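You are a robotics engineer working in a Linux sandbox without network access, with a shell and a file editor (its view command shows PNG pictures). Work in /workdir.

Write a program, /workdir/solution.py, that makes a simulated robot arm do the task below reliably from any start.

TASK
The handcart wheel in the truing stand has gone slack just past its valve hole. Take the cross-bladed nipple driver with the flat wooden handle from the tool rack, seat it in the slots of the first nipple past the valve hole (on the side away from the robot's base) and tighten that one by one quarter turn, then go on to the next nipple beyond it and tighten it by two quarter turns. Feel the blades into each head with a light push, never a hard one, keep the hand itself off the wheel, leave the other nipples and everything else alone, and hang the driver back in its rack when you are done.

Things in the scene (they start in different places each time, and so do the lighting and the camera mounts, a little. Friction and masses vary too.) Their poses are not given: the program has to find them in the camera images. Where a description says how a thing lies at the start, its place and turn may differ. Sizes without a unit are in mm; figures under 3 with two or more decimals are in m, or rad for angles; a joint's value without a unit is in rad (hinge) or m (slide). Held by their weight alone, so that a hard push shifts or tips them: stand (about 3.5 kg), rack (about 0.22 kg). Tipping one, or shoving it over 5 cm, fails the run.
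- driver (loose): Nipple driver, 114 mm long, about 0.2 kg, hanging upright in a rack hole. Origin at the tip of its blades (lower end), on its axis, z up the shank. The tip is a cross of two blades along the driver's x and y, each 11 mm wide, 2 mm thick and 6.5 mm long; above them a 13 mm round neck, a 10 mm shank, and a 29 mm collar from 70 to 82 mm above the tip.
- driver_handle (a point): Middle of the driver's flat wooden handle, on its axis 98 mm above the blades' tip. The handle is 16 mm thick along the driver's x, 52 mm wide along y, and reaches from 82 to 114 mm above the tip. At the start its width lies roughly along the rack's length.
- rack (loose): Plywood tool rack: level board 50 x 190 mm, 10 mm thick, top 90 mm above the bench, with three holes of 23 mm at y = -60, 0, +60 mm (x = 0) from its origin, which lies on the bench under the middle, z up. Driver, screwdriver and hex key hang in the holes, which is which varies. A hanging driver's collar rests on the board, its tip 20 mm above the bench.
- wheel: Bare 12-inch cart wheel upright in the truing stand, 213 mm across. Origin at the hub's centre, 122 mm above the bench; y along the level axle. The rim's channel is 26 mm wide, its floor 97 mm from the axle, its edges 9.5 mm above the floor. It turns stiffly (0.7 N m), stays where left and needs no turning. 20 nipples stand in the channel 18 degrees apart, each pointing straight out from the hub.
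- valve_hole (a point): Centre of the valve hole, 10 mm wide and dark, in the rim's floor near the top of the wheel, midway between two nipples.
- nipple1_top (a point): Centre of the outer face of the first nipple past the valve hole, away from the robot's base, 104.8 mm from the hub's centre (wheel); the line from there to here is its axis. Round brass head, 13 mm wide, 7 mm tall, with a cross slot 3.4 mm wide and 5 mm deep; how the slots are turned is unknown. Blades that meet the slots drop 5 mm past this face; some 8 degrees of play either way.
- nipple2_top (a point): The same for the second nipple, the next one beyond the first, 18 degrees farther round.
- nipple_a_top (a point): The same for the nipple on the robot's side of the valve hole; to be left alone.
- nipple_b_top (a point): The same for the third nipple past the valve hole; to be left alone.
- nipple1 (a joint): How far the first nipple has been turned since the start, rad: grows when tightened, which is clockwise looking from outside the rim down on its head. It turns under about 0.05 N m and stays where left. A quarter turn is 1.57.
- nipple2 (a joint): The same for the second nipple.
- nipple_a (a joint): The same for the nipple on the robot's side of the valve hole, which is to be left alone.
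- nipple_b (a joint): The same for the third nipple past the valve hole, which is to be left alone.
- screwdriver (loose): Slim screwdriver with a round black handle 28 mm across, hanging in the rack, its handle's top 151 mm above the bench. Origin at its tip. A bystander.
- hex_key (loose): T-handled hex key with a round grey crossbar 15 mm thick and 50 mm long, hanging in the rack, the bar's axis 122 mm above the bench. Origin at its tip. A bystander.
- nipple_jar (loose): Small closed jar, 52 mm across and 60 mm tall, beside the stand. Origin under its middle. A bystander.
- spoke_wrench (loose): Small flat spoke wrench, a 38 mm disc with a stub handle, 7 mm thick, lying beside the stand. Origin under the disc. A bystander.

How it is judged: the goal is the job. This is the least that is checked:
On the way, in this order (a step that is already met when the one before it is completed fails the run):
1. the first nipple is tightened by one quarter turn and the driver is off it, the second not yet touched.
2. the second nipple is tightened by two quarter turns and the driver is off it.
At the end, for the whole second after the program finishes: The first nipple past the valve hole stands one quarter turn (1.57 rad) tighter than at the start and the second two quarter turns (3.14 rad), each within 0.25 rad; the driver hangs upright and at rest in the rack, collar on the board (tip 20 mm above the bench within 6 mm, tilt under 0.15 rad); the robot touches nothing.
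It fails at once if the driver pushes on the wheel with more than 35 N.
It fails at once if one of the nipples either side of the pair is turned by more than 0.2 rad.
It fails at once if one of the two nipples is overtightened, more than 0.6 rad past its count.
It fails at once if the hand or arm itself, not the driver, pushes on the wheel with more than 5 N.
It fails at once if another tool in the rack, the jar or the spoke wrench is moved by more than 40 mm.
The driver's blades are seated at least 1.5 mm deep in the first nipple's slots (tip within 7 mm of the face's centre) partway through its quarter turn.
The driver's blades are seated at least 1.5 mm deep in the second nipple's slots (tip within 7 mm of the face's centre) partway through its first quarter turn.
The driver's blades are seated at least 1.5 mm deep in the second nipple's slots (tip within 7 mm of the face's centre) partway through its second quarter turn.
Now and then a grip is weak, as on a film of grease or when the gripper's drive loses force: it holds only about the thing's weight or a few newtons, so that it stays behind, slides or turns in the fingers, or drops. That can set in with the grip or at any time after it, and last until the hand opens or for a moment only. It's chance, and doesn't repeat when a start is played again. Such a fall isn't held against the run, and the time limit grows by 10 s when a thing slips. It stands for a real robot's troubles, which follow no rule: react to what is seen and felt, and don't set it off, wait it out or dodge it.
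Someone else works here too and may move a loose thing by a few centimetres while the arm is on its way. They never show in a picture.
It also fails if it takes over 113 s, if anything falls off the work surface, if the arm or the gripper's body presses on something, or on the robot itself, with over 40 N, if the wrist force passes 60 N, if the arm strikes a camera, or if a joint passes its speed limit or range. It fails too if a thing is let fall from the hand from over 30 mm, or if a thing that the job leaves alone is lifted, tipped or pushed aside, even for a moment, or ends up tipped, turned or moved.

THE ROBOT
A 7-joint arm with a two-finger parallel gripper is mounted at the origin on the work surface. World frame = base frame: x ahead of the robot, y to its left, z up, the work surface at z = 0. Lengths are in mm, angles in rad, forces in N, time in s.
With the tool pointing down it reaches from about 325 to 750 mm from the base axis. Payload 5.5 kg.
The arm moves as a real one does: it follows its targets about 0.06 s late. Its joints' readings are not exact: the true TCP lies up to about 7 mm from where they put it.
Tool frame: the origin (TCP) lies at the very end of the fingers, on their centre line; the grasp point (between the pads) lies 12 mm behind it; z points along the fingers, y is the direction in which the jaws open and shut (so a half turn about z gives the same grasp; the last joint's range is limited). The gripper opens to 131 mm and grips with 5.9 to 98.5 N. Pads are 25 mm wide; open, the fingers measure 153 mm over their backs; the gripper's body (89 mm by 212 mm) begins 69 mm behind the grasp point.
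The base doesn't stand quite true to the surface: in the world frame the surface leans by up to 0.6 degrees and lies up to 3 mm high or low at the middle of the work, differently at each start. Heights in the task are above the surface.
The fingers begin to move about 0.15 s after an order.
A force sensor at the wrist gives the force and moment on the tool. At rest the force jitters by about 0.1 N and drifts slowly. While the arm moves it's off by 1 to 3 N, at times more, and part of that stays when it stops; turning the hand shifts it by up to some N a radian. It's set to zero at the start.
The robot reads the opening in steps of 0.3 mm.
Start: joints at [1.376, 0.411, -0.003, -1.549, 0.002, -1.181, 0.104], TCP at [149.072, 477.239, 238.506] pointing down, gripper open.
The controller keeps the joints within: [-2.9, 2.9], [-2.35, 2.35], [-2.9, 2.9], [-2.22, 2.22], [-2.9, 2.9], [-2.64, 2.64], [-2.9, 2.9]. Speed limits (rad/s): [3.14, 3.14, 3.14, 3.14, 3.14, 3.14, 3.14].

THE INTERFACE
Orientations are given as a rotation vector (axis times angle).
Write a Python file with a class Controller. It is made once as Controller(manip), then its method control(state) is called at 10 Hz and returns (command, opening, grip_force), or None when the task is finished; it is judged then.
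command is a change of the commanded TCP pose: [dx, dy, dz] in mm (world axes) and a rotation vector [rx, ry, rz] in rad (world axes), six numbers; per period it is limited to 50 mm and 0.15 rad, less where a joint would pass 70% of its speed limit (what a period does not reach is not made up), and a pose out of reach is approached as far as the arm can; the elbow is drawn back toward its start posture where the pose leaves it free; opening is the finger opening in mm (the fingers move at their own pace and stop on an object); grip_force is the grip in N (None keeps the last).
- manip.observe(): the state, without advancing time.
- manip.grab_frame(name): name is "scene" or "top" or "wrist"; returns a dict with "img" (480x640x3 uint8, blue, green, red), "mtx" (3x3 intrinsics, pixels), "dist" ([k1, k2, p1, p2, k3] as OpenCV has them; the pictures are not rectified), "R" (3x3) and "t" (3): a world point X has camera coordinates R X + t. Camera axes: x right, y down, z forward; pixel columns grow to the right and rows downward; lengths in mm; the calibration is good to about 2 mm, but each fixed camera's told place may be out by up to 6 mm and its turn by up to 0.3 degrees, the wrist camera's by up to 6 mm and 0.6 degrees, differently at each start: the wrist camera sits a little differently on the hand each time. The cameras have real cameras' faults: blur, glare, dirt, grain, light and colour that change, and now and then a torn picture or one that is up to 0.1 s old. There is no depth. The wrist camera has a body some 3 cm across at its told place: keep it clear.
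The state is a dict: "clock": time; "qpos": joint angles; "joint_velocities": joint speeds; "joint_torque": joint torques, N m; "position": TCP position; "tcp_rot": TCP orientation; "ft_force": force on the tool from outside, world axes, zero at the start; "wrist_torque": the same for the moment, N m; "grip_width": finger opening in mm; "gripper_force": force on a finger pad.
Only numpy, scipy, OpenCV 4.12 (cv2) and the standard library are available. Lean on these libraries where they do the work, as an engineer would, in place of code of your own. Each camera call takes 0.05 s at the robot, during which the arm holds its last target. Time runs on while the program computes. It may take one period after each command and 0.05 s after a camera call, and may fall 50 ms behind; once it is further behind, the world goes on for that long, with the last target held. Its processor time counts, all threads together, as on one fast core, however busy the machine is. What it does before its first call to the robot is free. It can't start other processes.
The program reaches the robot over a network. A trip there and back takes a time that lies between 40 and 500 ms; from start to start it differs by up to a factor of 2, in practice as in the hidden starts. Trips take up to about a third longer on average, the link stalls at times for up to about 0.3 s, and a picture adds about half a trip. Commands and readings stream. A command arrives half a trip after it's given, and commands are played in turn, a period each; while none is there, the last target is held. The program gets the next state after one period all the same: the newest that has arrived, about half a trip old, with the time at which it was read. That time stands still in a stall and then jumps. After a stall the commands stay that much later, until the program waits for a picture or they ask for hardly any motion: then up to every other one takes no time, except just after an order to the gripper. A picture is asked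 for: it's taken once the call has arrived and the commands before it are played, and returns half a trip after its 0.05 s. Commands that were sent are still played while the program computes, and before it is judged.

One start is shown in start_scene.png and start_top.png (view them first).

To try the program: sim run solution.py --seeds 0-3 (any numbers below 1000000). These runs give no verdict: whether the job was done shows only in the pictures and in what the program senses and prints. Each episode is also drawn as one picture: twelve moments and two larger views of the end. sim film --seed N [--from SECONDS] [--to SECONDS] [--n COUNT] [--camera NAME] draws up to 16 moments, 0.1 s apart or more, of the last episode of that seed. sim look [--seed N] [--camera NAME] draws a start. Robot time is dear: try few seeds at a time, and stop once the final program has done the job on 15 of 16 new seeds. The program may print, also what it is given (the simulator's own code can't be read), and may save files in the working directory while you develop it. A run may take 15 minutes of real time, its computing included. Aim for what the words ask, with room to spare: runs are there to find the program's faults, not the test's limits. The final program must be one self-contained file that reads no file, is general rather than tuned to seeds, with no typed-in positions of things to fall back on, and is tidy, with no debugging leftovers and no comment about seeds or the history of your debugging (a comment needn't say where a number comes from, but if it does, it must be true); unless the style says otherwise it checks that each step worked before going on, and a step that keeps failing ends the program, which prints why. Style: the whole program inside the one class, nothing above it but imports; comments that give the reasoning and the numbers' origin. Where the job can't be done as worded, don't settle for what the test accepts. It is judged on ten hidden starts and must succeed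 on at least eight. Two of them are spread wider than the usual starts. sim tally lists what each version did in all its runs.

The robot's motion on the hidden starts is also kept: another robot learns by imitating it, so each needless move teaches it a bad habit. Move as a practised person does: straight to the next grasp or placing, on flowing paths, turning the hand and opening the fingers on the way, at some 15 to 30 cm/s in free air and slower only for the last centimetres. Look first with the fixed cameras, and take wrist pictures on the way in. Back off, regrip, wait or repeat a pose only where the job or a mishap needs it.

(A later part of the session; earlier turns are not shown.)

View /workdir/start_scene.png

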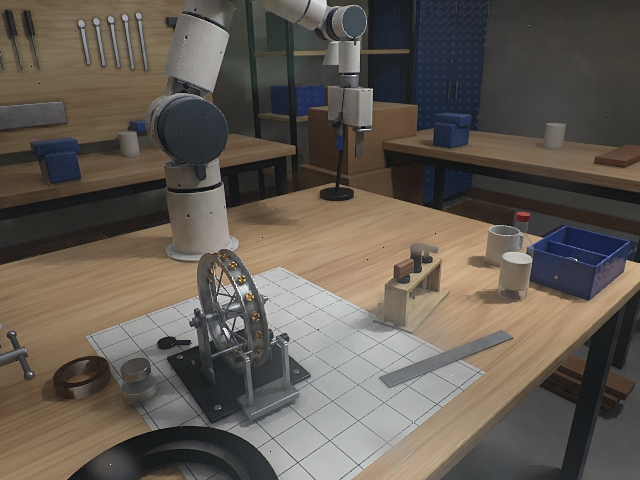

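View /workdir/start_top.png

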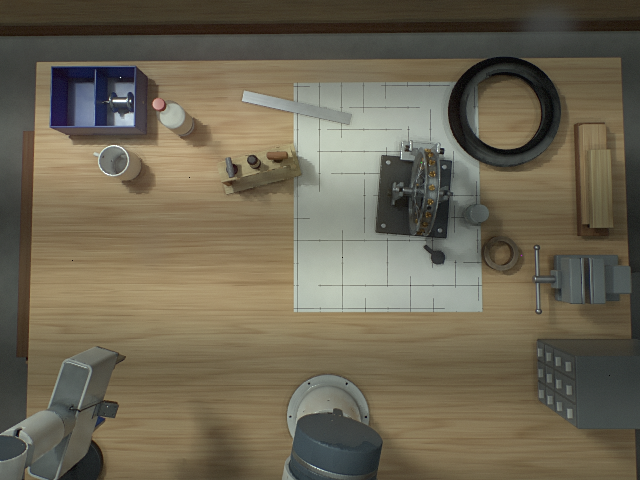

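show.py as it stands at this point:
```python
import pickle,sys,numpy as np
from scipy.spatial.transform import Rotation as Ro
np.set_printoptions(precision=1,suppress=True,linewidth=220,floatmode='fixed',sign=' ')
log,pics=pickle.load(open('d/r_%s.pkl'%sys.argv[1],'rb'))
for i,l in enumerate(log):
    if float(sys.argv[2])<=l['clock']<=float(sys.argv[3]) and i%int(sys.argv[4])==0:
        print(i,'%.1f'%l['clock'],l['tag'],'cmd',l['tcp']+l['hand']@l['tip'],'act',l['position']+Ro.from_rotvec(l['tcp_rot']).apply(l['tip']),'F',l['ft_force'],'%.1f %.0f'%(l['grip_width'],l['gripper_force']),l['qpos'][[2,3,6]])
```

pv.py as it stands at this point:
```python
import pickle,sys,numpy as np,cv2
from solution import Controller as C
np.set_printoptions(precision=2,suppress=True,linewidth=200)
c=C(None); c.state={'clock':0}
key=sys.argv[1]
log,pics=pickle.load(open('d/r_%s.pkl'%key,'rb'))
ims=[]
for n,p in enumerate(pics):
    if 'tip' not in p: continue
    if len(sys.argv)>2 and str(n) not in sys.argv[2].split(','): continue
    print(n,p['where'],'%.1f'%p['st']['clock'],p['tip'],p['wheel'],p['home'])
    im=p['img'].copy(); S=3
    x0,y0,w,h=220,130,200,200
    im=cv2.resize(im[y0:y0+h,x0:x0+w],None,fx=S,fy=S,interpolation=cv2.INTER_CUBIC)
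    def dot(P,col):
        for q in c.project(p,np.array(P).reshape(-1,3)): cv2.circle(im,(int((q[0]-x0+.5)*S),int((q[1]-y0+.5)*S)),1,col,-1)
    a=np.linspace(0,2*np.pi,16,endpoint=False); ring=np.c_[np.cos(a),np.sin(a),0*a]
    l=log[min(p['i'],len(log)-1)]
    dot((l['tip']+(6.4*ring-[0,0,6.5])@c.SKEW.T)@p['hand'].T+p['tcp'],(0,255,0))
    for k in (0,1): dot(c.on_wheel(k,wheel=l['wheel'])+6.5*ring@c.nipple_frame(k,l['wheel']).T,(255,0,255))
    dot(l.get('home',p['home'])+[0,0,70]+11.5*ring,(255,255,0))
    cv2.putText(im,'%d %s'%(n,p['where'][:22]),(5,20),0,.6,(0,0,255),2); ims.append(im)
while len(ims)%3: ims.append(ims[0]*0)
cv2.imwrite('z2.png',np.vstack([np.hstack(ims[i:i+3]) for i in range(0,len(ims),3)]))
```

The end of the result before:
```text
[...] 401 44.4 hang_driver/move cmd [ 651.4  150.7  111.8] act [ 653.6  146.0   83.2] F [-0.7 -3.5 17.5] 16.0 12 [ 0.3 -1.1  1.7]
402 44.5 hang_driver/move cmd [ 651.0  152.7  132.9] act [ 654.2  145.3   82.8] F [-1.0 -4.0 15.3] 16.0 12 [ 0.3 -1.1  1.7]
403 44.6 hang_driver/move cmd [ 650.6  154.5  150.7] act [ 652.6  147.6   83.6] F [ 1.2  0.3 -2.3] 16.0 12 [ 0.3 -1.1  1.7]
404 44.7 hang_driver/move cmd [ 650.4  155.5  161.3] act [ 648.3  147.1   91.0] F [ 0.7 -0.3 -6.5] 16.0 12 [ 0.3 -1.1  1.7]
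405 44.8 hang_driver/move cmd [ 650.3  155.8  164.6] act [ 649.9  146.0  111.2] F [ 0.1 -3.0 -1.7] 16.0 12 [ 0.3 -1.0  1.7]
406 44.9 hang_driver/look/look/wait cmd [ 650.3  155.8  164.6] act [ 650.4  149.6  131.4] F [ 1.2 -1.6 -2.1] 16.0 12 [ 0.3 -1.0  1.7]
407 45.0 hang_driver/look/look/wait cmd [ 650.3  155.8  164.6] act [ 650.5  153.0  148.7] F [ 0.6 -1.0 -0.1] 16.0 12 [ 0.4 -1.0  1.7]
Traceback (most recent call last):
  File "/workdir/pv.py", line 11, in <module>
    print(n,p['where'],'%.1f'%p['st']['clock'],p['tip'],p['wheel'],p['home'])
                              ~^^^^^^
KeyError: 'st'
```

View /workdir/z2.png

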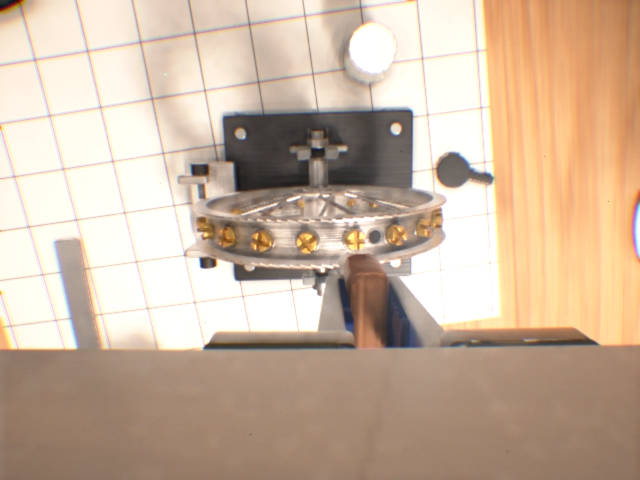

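```bash
cd /workdir && sed -i "s/p\['st'\]\['clock'\]/log[p['i']-1]['clock']/; s/x0,y0,w,h=220,130,200,200/x0,y0,w,h=220,120,200,200/" pv.py && python3 pv.py 4926 2,3,4,10,11,12
```

View /workdir/z2.png

```text
2 take_driver/locate_driver/look/look/wait 3.5 [-4.  0. 90.] [ 517.74 -275.05  122.     -0.39   -0.09] [635. 200.  20.]
3 take_driver/locate_driver/look/look/wait 4.9 [-4.  0. 90.] [ 517.74 -275.05  122.     -0.39   -0.09] [632.5 199.   20. ]
4 take_driver/look/look/wait 8.6 [-4.83  0.   89.5 ] [ 517.74 -275.05  122.     -0.39   -0.09] [636.62 197.72  14.6 ]
10 hang_driver/look/look/wait 41.6 [-5.94 -0.14 89.5 ] [ 514.48 -271.85  119.34   -0.4    -0.07] [636.62 197.72  14.6 ]
11 hang_driver/look/look/wait 45.1 [-5.91 -0.03 89.5 ] [ 514.48 -271.85  119.34   -0.4    -0.07] [652.02 148.02  14.6 ]
12 hang_driver/look/look/wait 49.0 [-9.85  0.41 89.5 ] [ 514.48 -271.85  119.34   -0.4    -0.07] [656.92 144.52  14.6 ]
```

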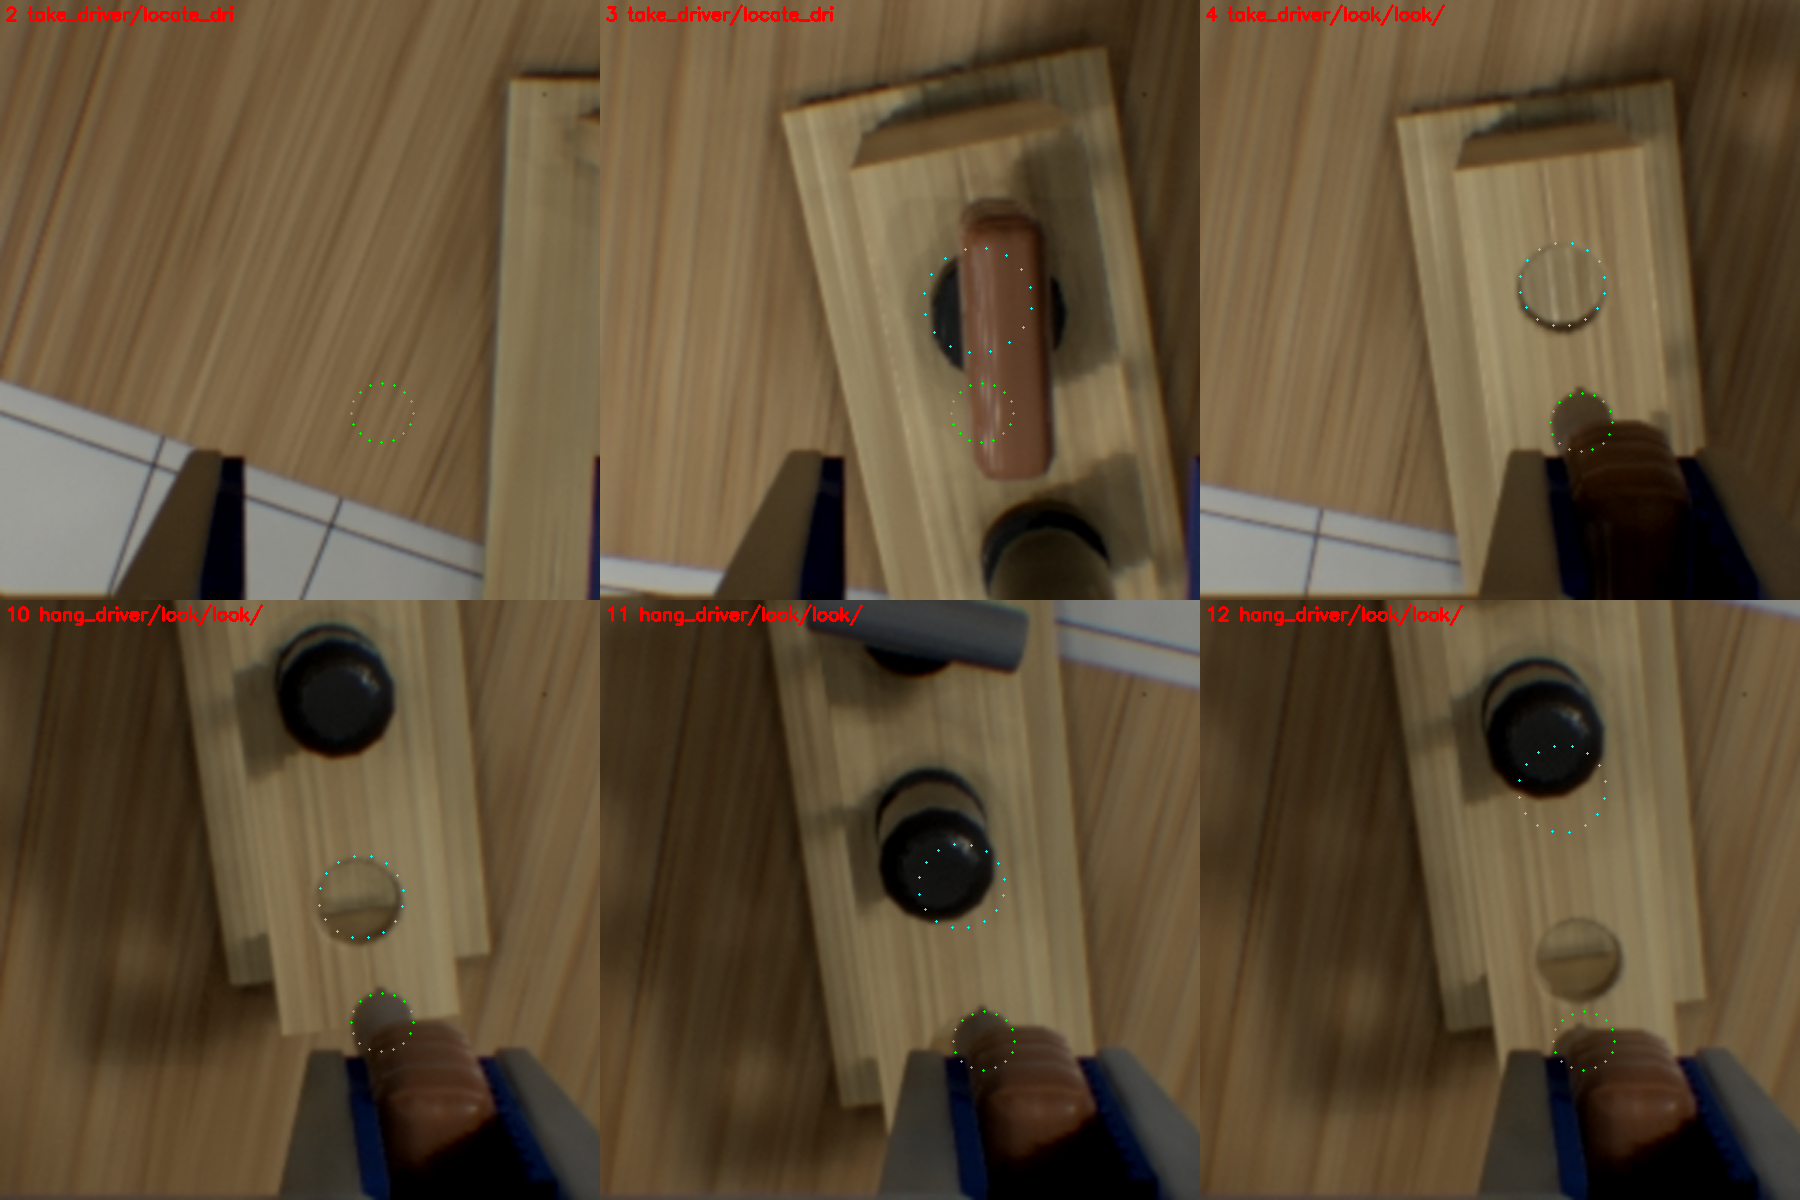

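```bash
cd /workdir && python3 pv.py 3343 4,10,11; cp z2.png z3.png; python3 pv.py 7553 3,4,5,6,7,8,9,10,11; python3 show.py 3343 44 48 2 | cut -c1-150
```

View /workdir/z3.png

View /workdir/z2.png

```text
4 take_driver/look/look/wait 8.1 [-3.16 -0.   88.9 ] [ 564.57 -191.47  122.      0.52   -0.08] [420.63 259.1   18.14]
10 hang_driver/look/look/wait 44.6 [-1.26 -0.43 88.9 ] [ 562.75 -200.21  120.48    0.52   -0.08] [420.63 259.1   18.14]
11 hang_driver/look/look/wait 48.3 [-1.21 -0.45 88.9 ] [ 562.75 -200.21  120.48    0.52   -0.08] [420.63 261.9   18.14]
3 take_driver/locate_driver/look/look/wait 4.2 [-4.  0. 90.] [459.15 -17.47 122.    -0.56  -0.07] [417. 316.  20.]
4 take_driver/look/look/wait 8.0 [-4.29 -0.   89.89] [459.15 -17.47 122.    -0.56  -0.07] [419.33 314.26  17.39]
5 look/look/wait 10.6 [-8.32  0.55 89.89] [459.15 -17.47 122.    -0.56  -0.07] [419.33 314.26  17.39]
6 tighten/sight_nipple/read_nipple/look/look/wait 12.2 [-8.32  0.55 89.89] [452.4  -25.38 116.62  -0.56  -0.07] [419.33 314.26  17.39]
7 tighten/read_nipple/look/look/wait 27.7 [-8.32  0.55 89.89] [453.15 -24.85 118.23  -0.56  -0.07] [419.33 314.26  17.39]
8 tighten/sight_nipple/read_nipple/look/look/wait 29.7 [-8.32  0.55 89.89] [453.8  -25.89 118.23  -0.56  -0.07] [419.33 314.26  17.39]
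9 tighten/read_nipple/look/look/wait 41.6 [-8.32  0.55 89.89] [453.56 -26.87 118.1   -0.56  -0.07] [419.33 314.26  17.39]
10 tighten/sight_nipple/read_nipple/look/look/wait 43.5 [-8.32  0.55 89.89] [452.94 -27.48 118.1   -0.56  -0.07] [419.33 314.26  17.39]
11 tighten/read_nipple/look/look/wait 52.6 [-8.32  0.55 89.89] [453.7  -26.62 118.08  -0.56  -0.07] [419.33 314.26  17.39]
394 44.1 hang_driver/move cmd [ 418.4  249.3  174.3] act [ 435.9  208.8  217.3] F [ 0.6  0.3  0.1] 15.7 70 [ 0.5 -1.5 -0.0]
396 44.3 hang_driver/move cmd [ 417.3  251.8  168.1] act [ 423.8  238.6  193.0] F [ 0.0  2.4 -1.7] 15.7 70 [ 0.5 -1.6 -0.2]
398 44.5 hang_driver/look/look/wait cmd [ 417.3  251.8  168.1] act [ 419.2  250.9  177.9] F [ 0.2  0.2 -1.7] 15.7 70 [ 0.5 -1.6 -0.3]
400 44.7 hang_driver/move cmd [ 417.8  253.2  165.8] act [ 418.6  249.9  171.3] F [ 0.2 -0.5 -1.4] 15.7 70 [ 0.5 -1.6 -0.3]
402 45.2 hang_driver/move cmd [ 419.8  259.4  143.5] act [ 418.3  251.1  168.4] F [ 0.3 -0.2 -1.5] 15.7 70 [ 0.4 -1.6 -0.3]
404 45.4 hang_driver/move cmd [ 420.6  261.8  111.6] act [ 419.8  253.8  165.0] F [-0.3 -1.3  0.0] 16.0 12 [ 0.4 -1.6 -0.3]
406 45.6 hang_driver/move cmd [ 420.6  261.9  100.1] act [ 421.9  264.7  136.5] F [ 0.3 -0.3 -2.1] 16.0 12 [ 0.4 -1.6 -0.3]
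408 45.8 hang_driver/feel_down cmd [ 420.6  261.6   97.1] act [ 421.0  264.8  107.3] F [ 0.0 -0.1 -2.9] 16.0 12 [ 0.3 -1.7 -0.3]
410 46.0 hang_driver/feel_down cmd [ 420.3  261.4   94.1] act [ 422.5  262.3  100.0] F [ 0.6  0.0 -1.4] 16.0 12 [ 0.3 -1.7 -0.3]
412 46.2 hang_driver/feel_down cmd [ 420.0  261.8   92.6] act [ 421.4  260.0   97.0] F [ 0.0 -0.4 -2.1] 16.0 12 [ 0.3 -1.7 -0.3]
414 46.4 hang_driver/feel_down cmd [ 419.9  262.2   92.6] act [ 420.6  259.7   94.0] F [ 0.5 -0.2 -2.1] 16.0 12 [ 0.3 -1.7 -0.3]
416 46.6 hang_driver/feel_down cmd [ 419.9  262.5   89.6] act [ 420.6  261.0   92.4] F [ 0.2 -0.2 -1.6] 16.0 12 [ 0.2 -1.7 -0.3]
418 46.8 hang_driver/feel_down cmd [ 419.8  262.5   86.6] act [ 421.1  262.0   92.8] F [ 0.6 -0.1 -1.6] 16.0 12 [ 0.2 -1.7 -0.3]
420 47.0 hang_driver/feel_down cmd [ 419.7  262.5   83.6] act [ 420.7  261.9   90.0] F [ 1.0 -0.3 -1.4] 16.0 12 [ 0.2 -1.6 -0.3]
422 47.2 hang_driver/feel_down cmd [ 419.7  262.5   80.6] act [ 420.7  262.0   87.0] F [-0.2 -0.1 -1.3] 16.0 12 [ 0.2 -1.6 -0.3]
424 47.4 hang_driver/move cmd [ 419.6  262.2   82.6] act [ 420.9  262.0   84.4] F [-1.2 -1.3  5.1] 16.0 12 [ 0.2 -1.6 -0.4]
426 47.6 hang_driver/move cmd [ 418.8  259.5  112.5] act [ 420.4  261.7   80.8] F [-0.2 -0.9 -1.1] 16.0 12 [ 0.2 -1.6 -0.4]
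428 47.8 hang_driver/move cmd [ 417.7  255.9  153.5] act [ 421.1  262.6   80.9] F [ 1.2 -0.3 -1.4] 16.0 12 [ 0.1 -1.6 -0.4]
```

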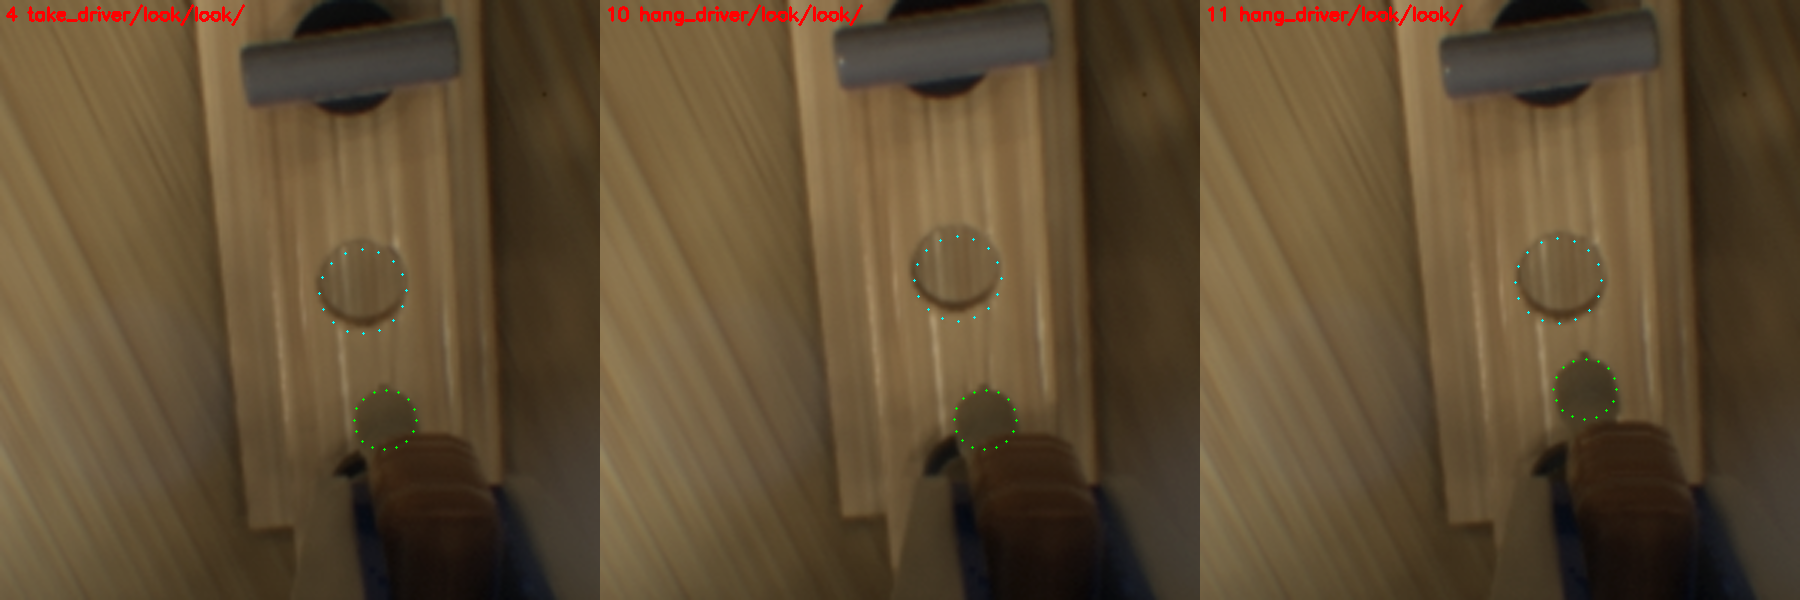

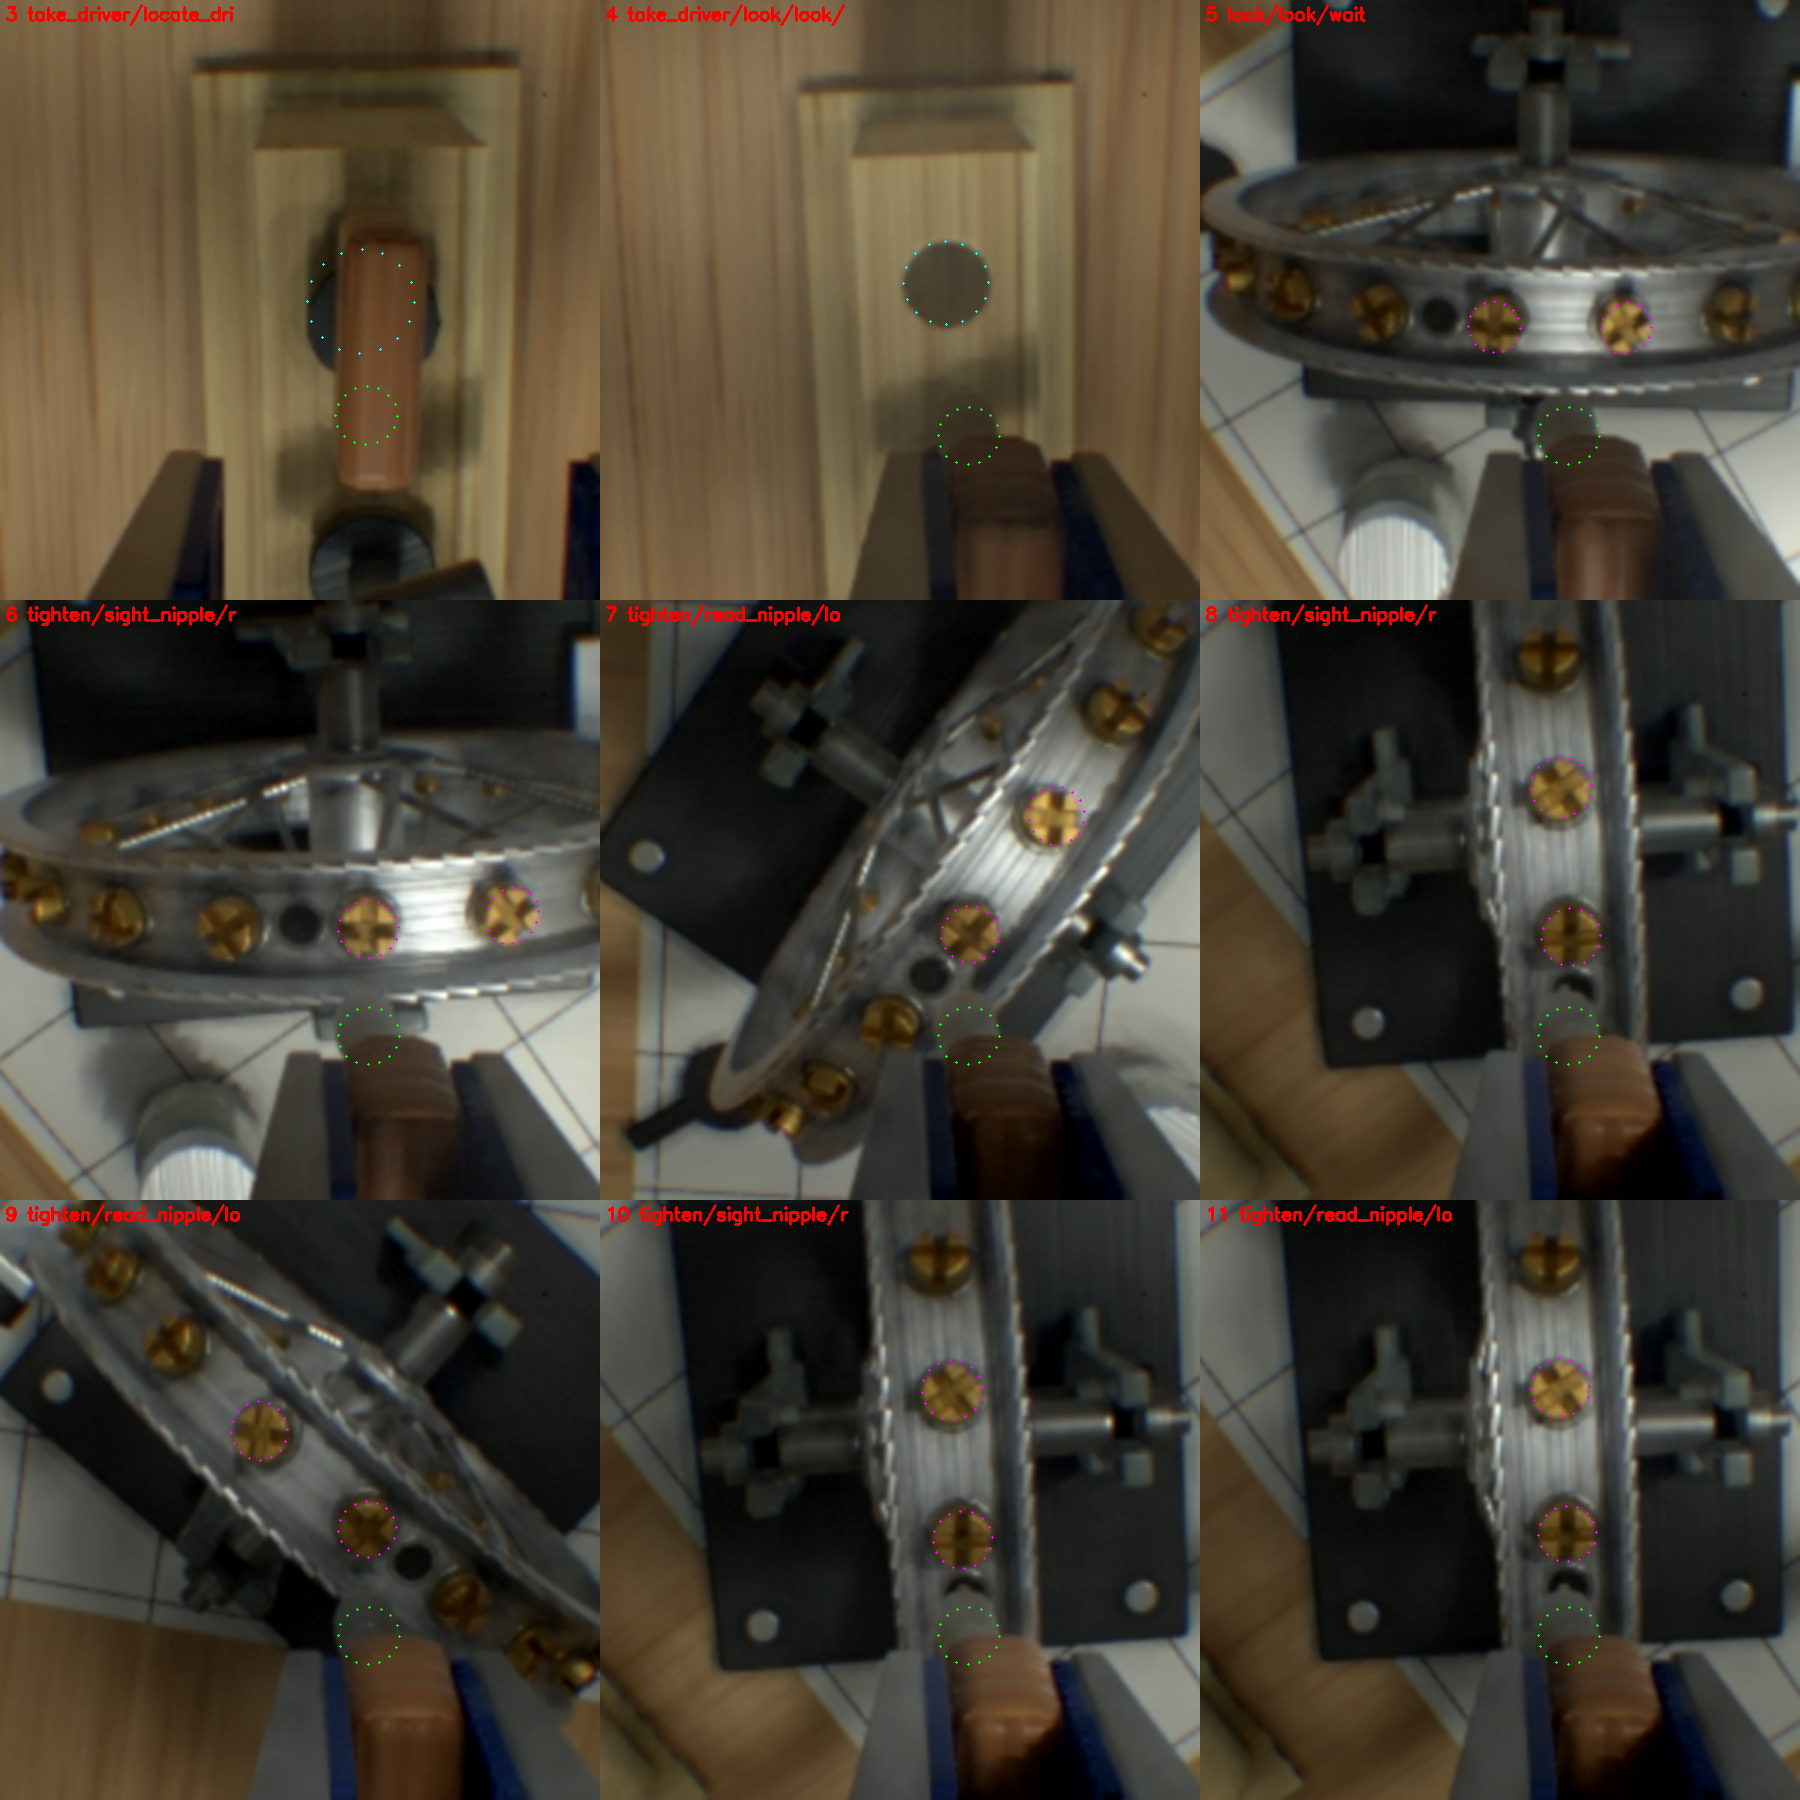

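```bash
cd /workdir && sim film --seed 18 --from 44.8 --to 48.3 --n 12 --camera wrist; python3 pv.py 2805; python3 plot.py 2805 437
```

```text
picture: /workdir/pics/part_2_18.png
2 take_driver/locate_driver/look/look/wait 3.0 [-4.  0. 90.] [ 602.13 -168.47  122.     -0.1    -0.17] [562.5 420.   20. ]
3 take_driver/locate_driver/look/look/wait 4.3 [-4.  0. 90.] [ 602.13 -168.47  122.     -0.1    -0.17] [557. 413.  20.]
4 take_driver/look/look/wait 8.1 [-5.56  0.   88.55] [ 602.13 -168.47  122.     -0.1    -0.17] [557.69 408.9   19.71]
5 look/look/wait 11.6 [-4.86  0.17 88.55] [ 602.13 -168.47  122.     -0.1    -0.17] [557.69 408.9   19.71]
6 tighten/sight_nipple/read_nipple/look/look/wait 13.3 [-4.86  0.17 88.55] [ 596.11 -177.25  120.2    -0.1    -0.17] [557.69 408.9   19.71]
7 tighten/read_nipple/look/look/wait 22.3 [-4.86  0.17 88.55] [ 595.08 -176.57  123.84   -0.1    -0.17] [557.69 408.9   19.71]
8 tighten/sight_nipple/read_nipple/look/look/wait 24.9 [-4.86  0.17 88.55] [ 595.77 -178.54  123.84   -0.1    -0.17] [557.69 408.9   19.71]
9 tighten/read_nipple/look/look/wait 33.8 [-4.86  0.17 88.55] [ 597.95 -175.14  124.1    -0.1    -0.17] [557.69 408.9   19.71]
10 tighten/sight_nipple/read_nipple/look/look/wait 35.8 [-4.86  0.17 88.55] [ 598.29 -176.06  124.1    -0.1    -0.17] [557.69 408.9   19.71]
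11 tighten/read_nipple/look/look/wait 47.5 [-4.86  0.17 88.55] [ 598.11 -174.92  124.08   -0.1    -0.17] [557.69 408.9   19.71]
12 tighten/read_nipple/look/look/wait 48.2 [-4.86  0.17 88.55] [ 592.42 -180.78  124.08   -0.1    -0.17] [557.69 408.9   19.71]
13 tighten/read_nipple/look/look/wait 48.8 [-4.86  0.17 88.55] [ 586.69 -184.94  124.08   -0.1    -0.17] [557.69 408.9   19.71]
```

View /workdir/pics/part_2_18.png

View /workdir/z2.png

View /workdir/z1.png

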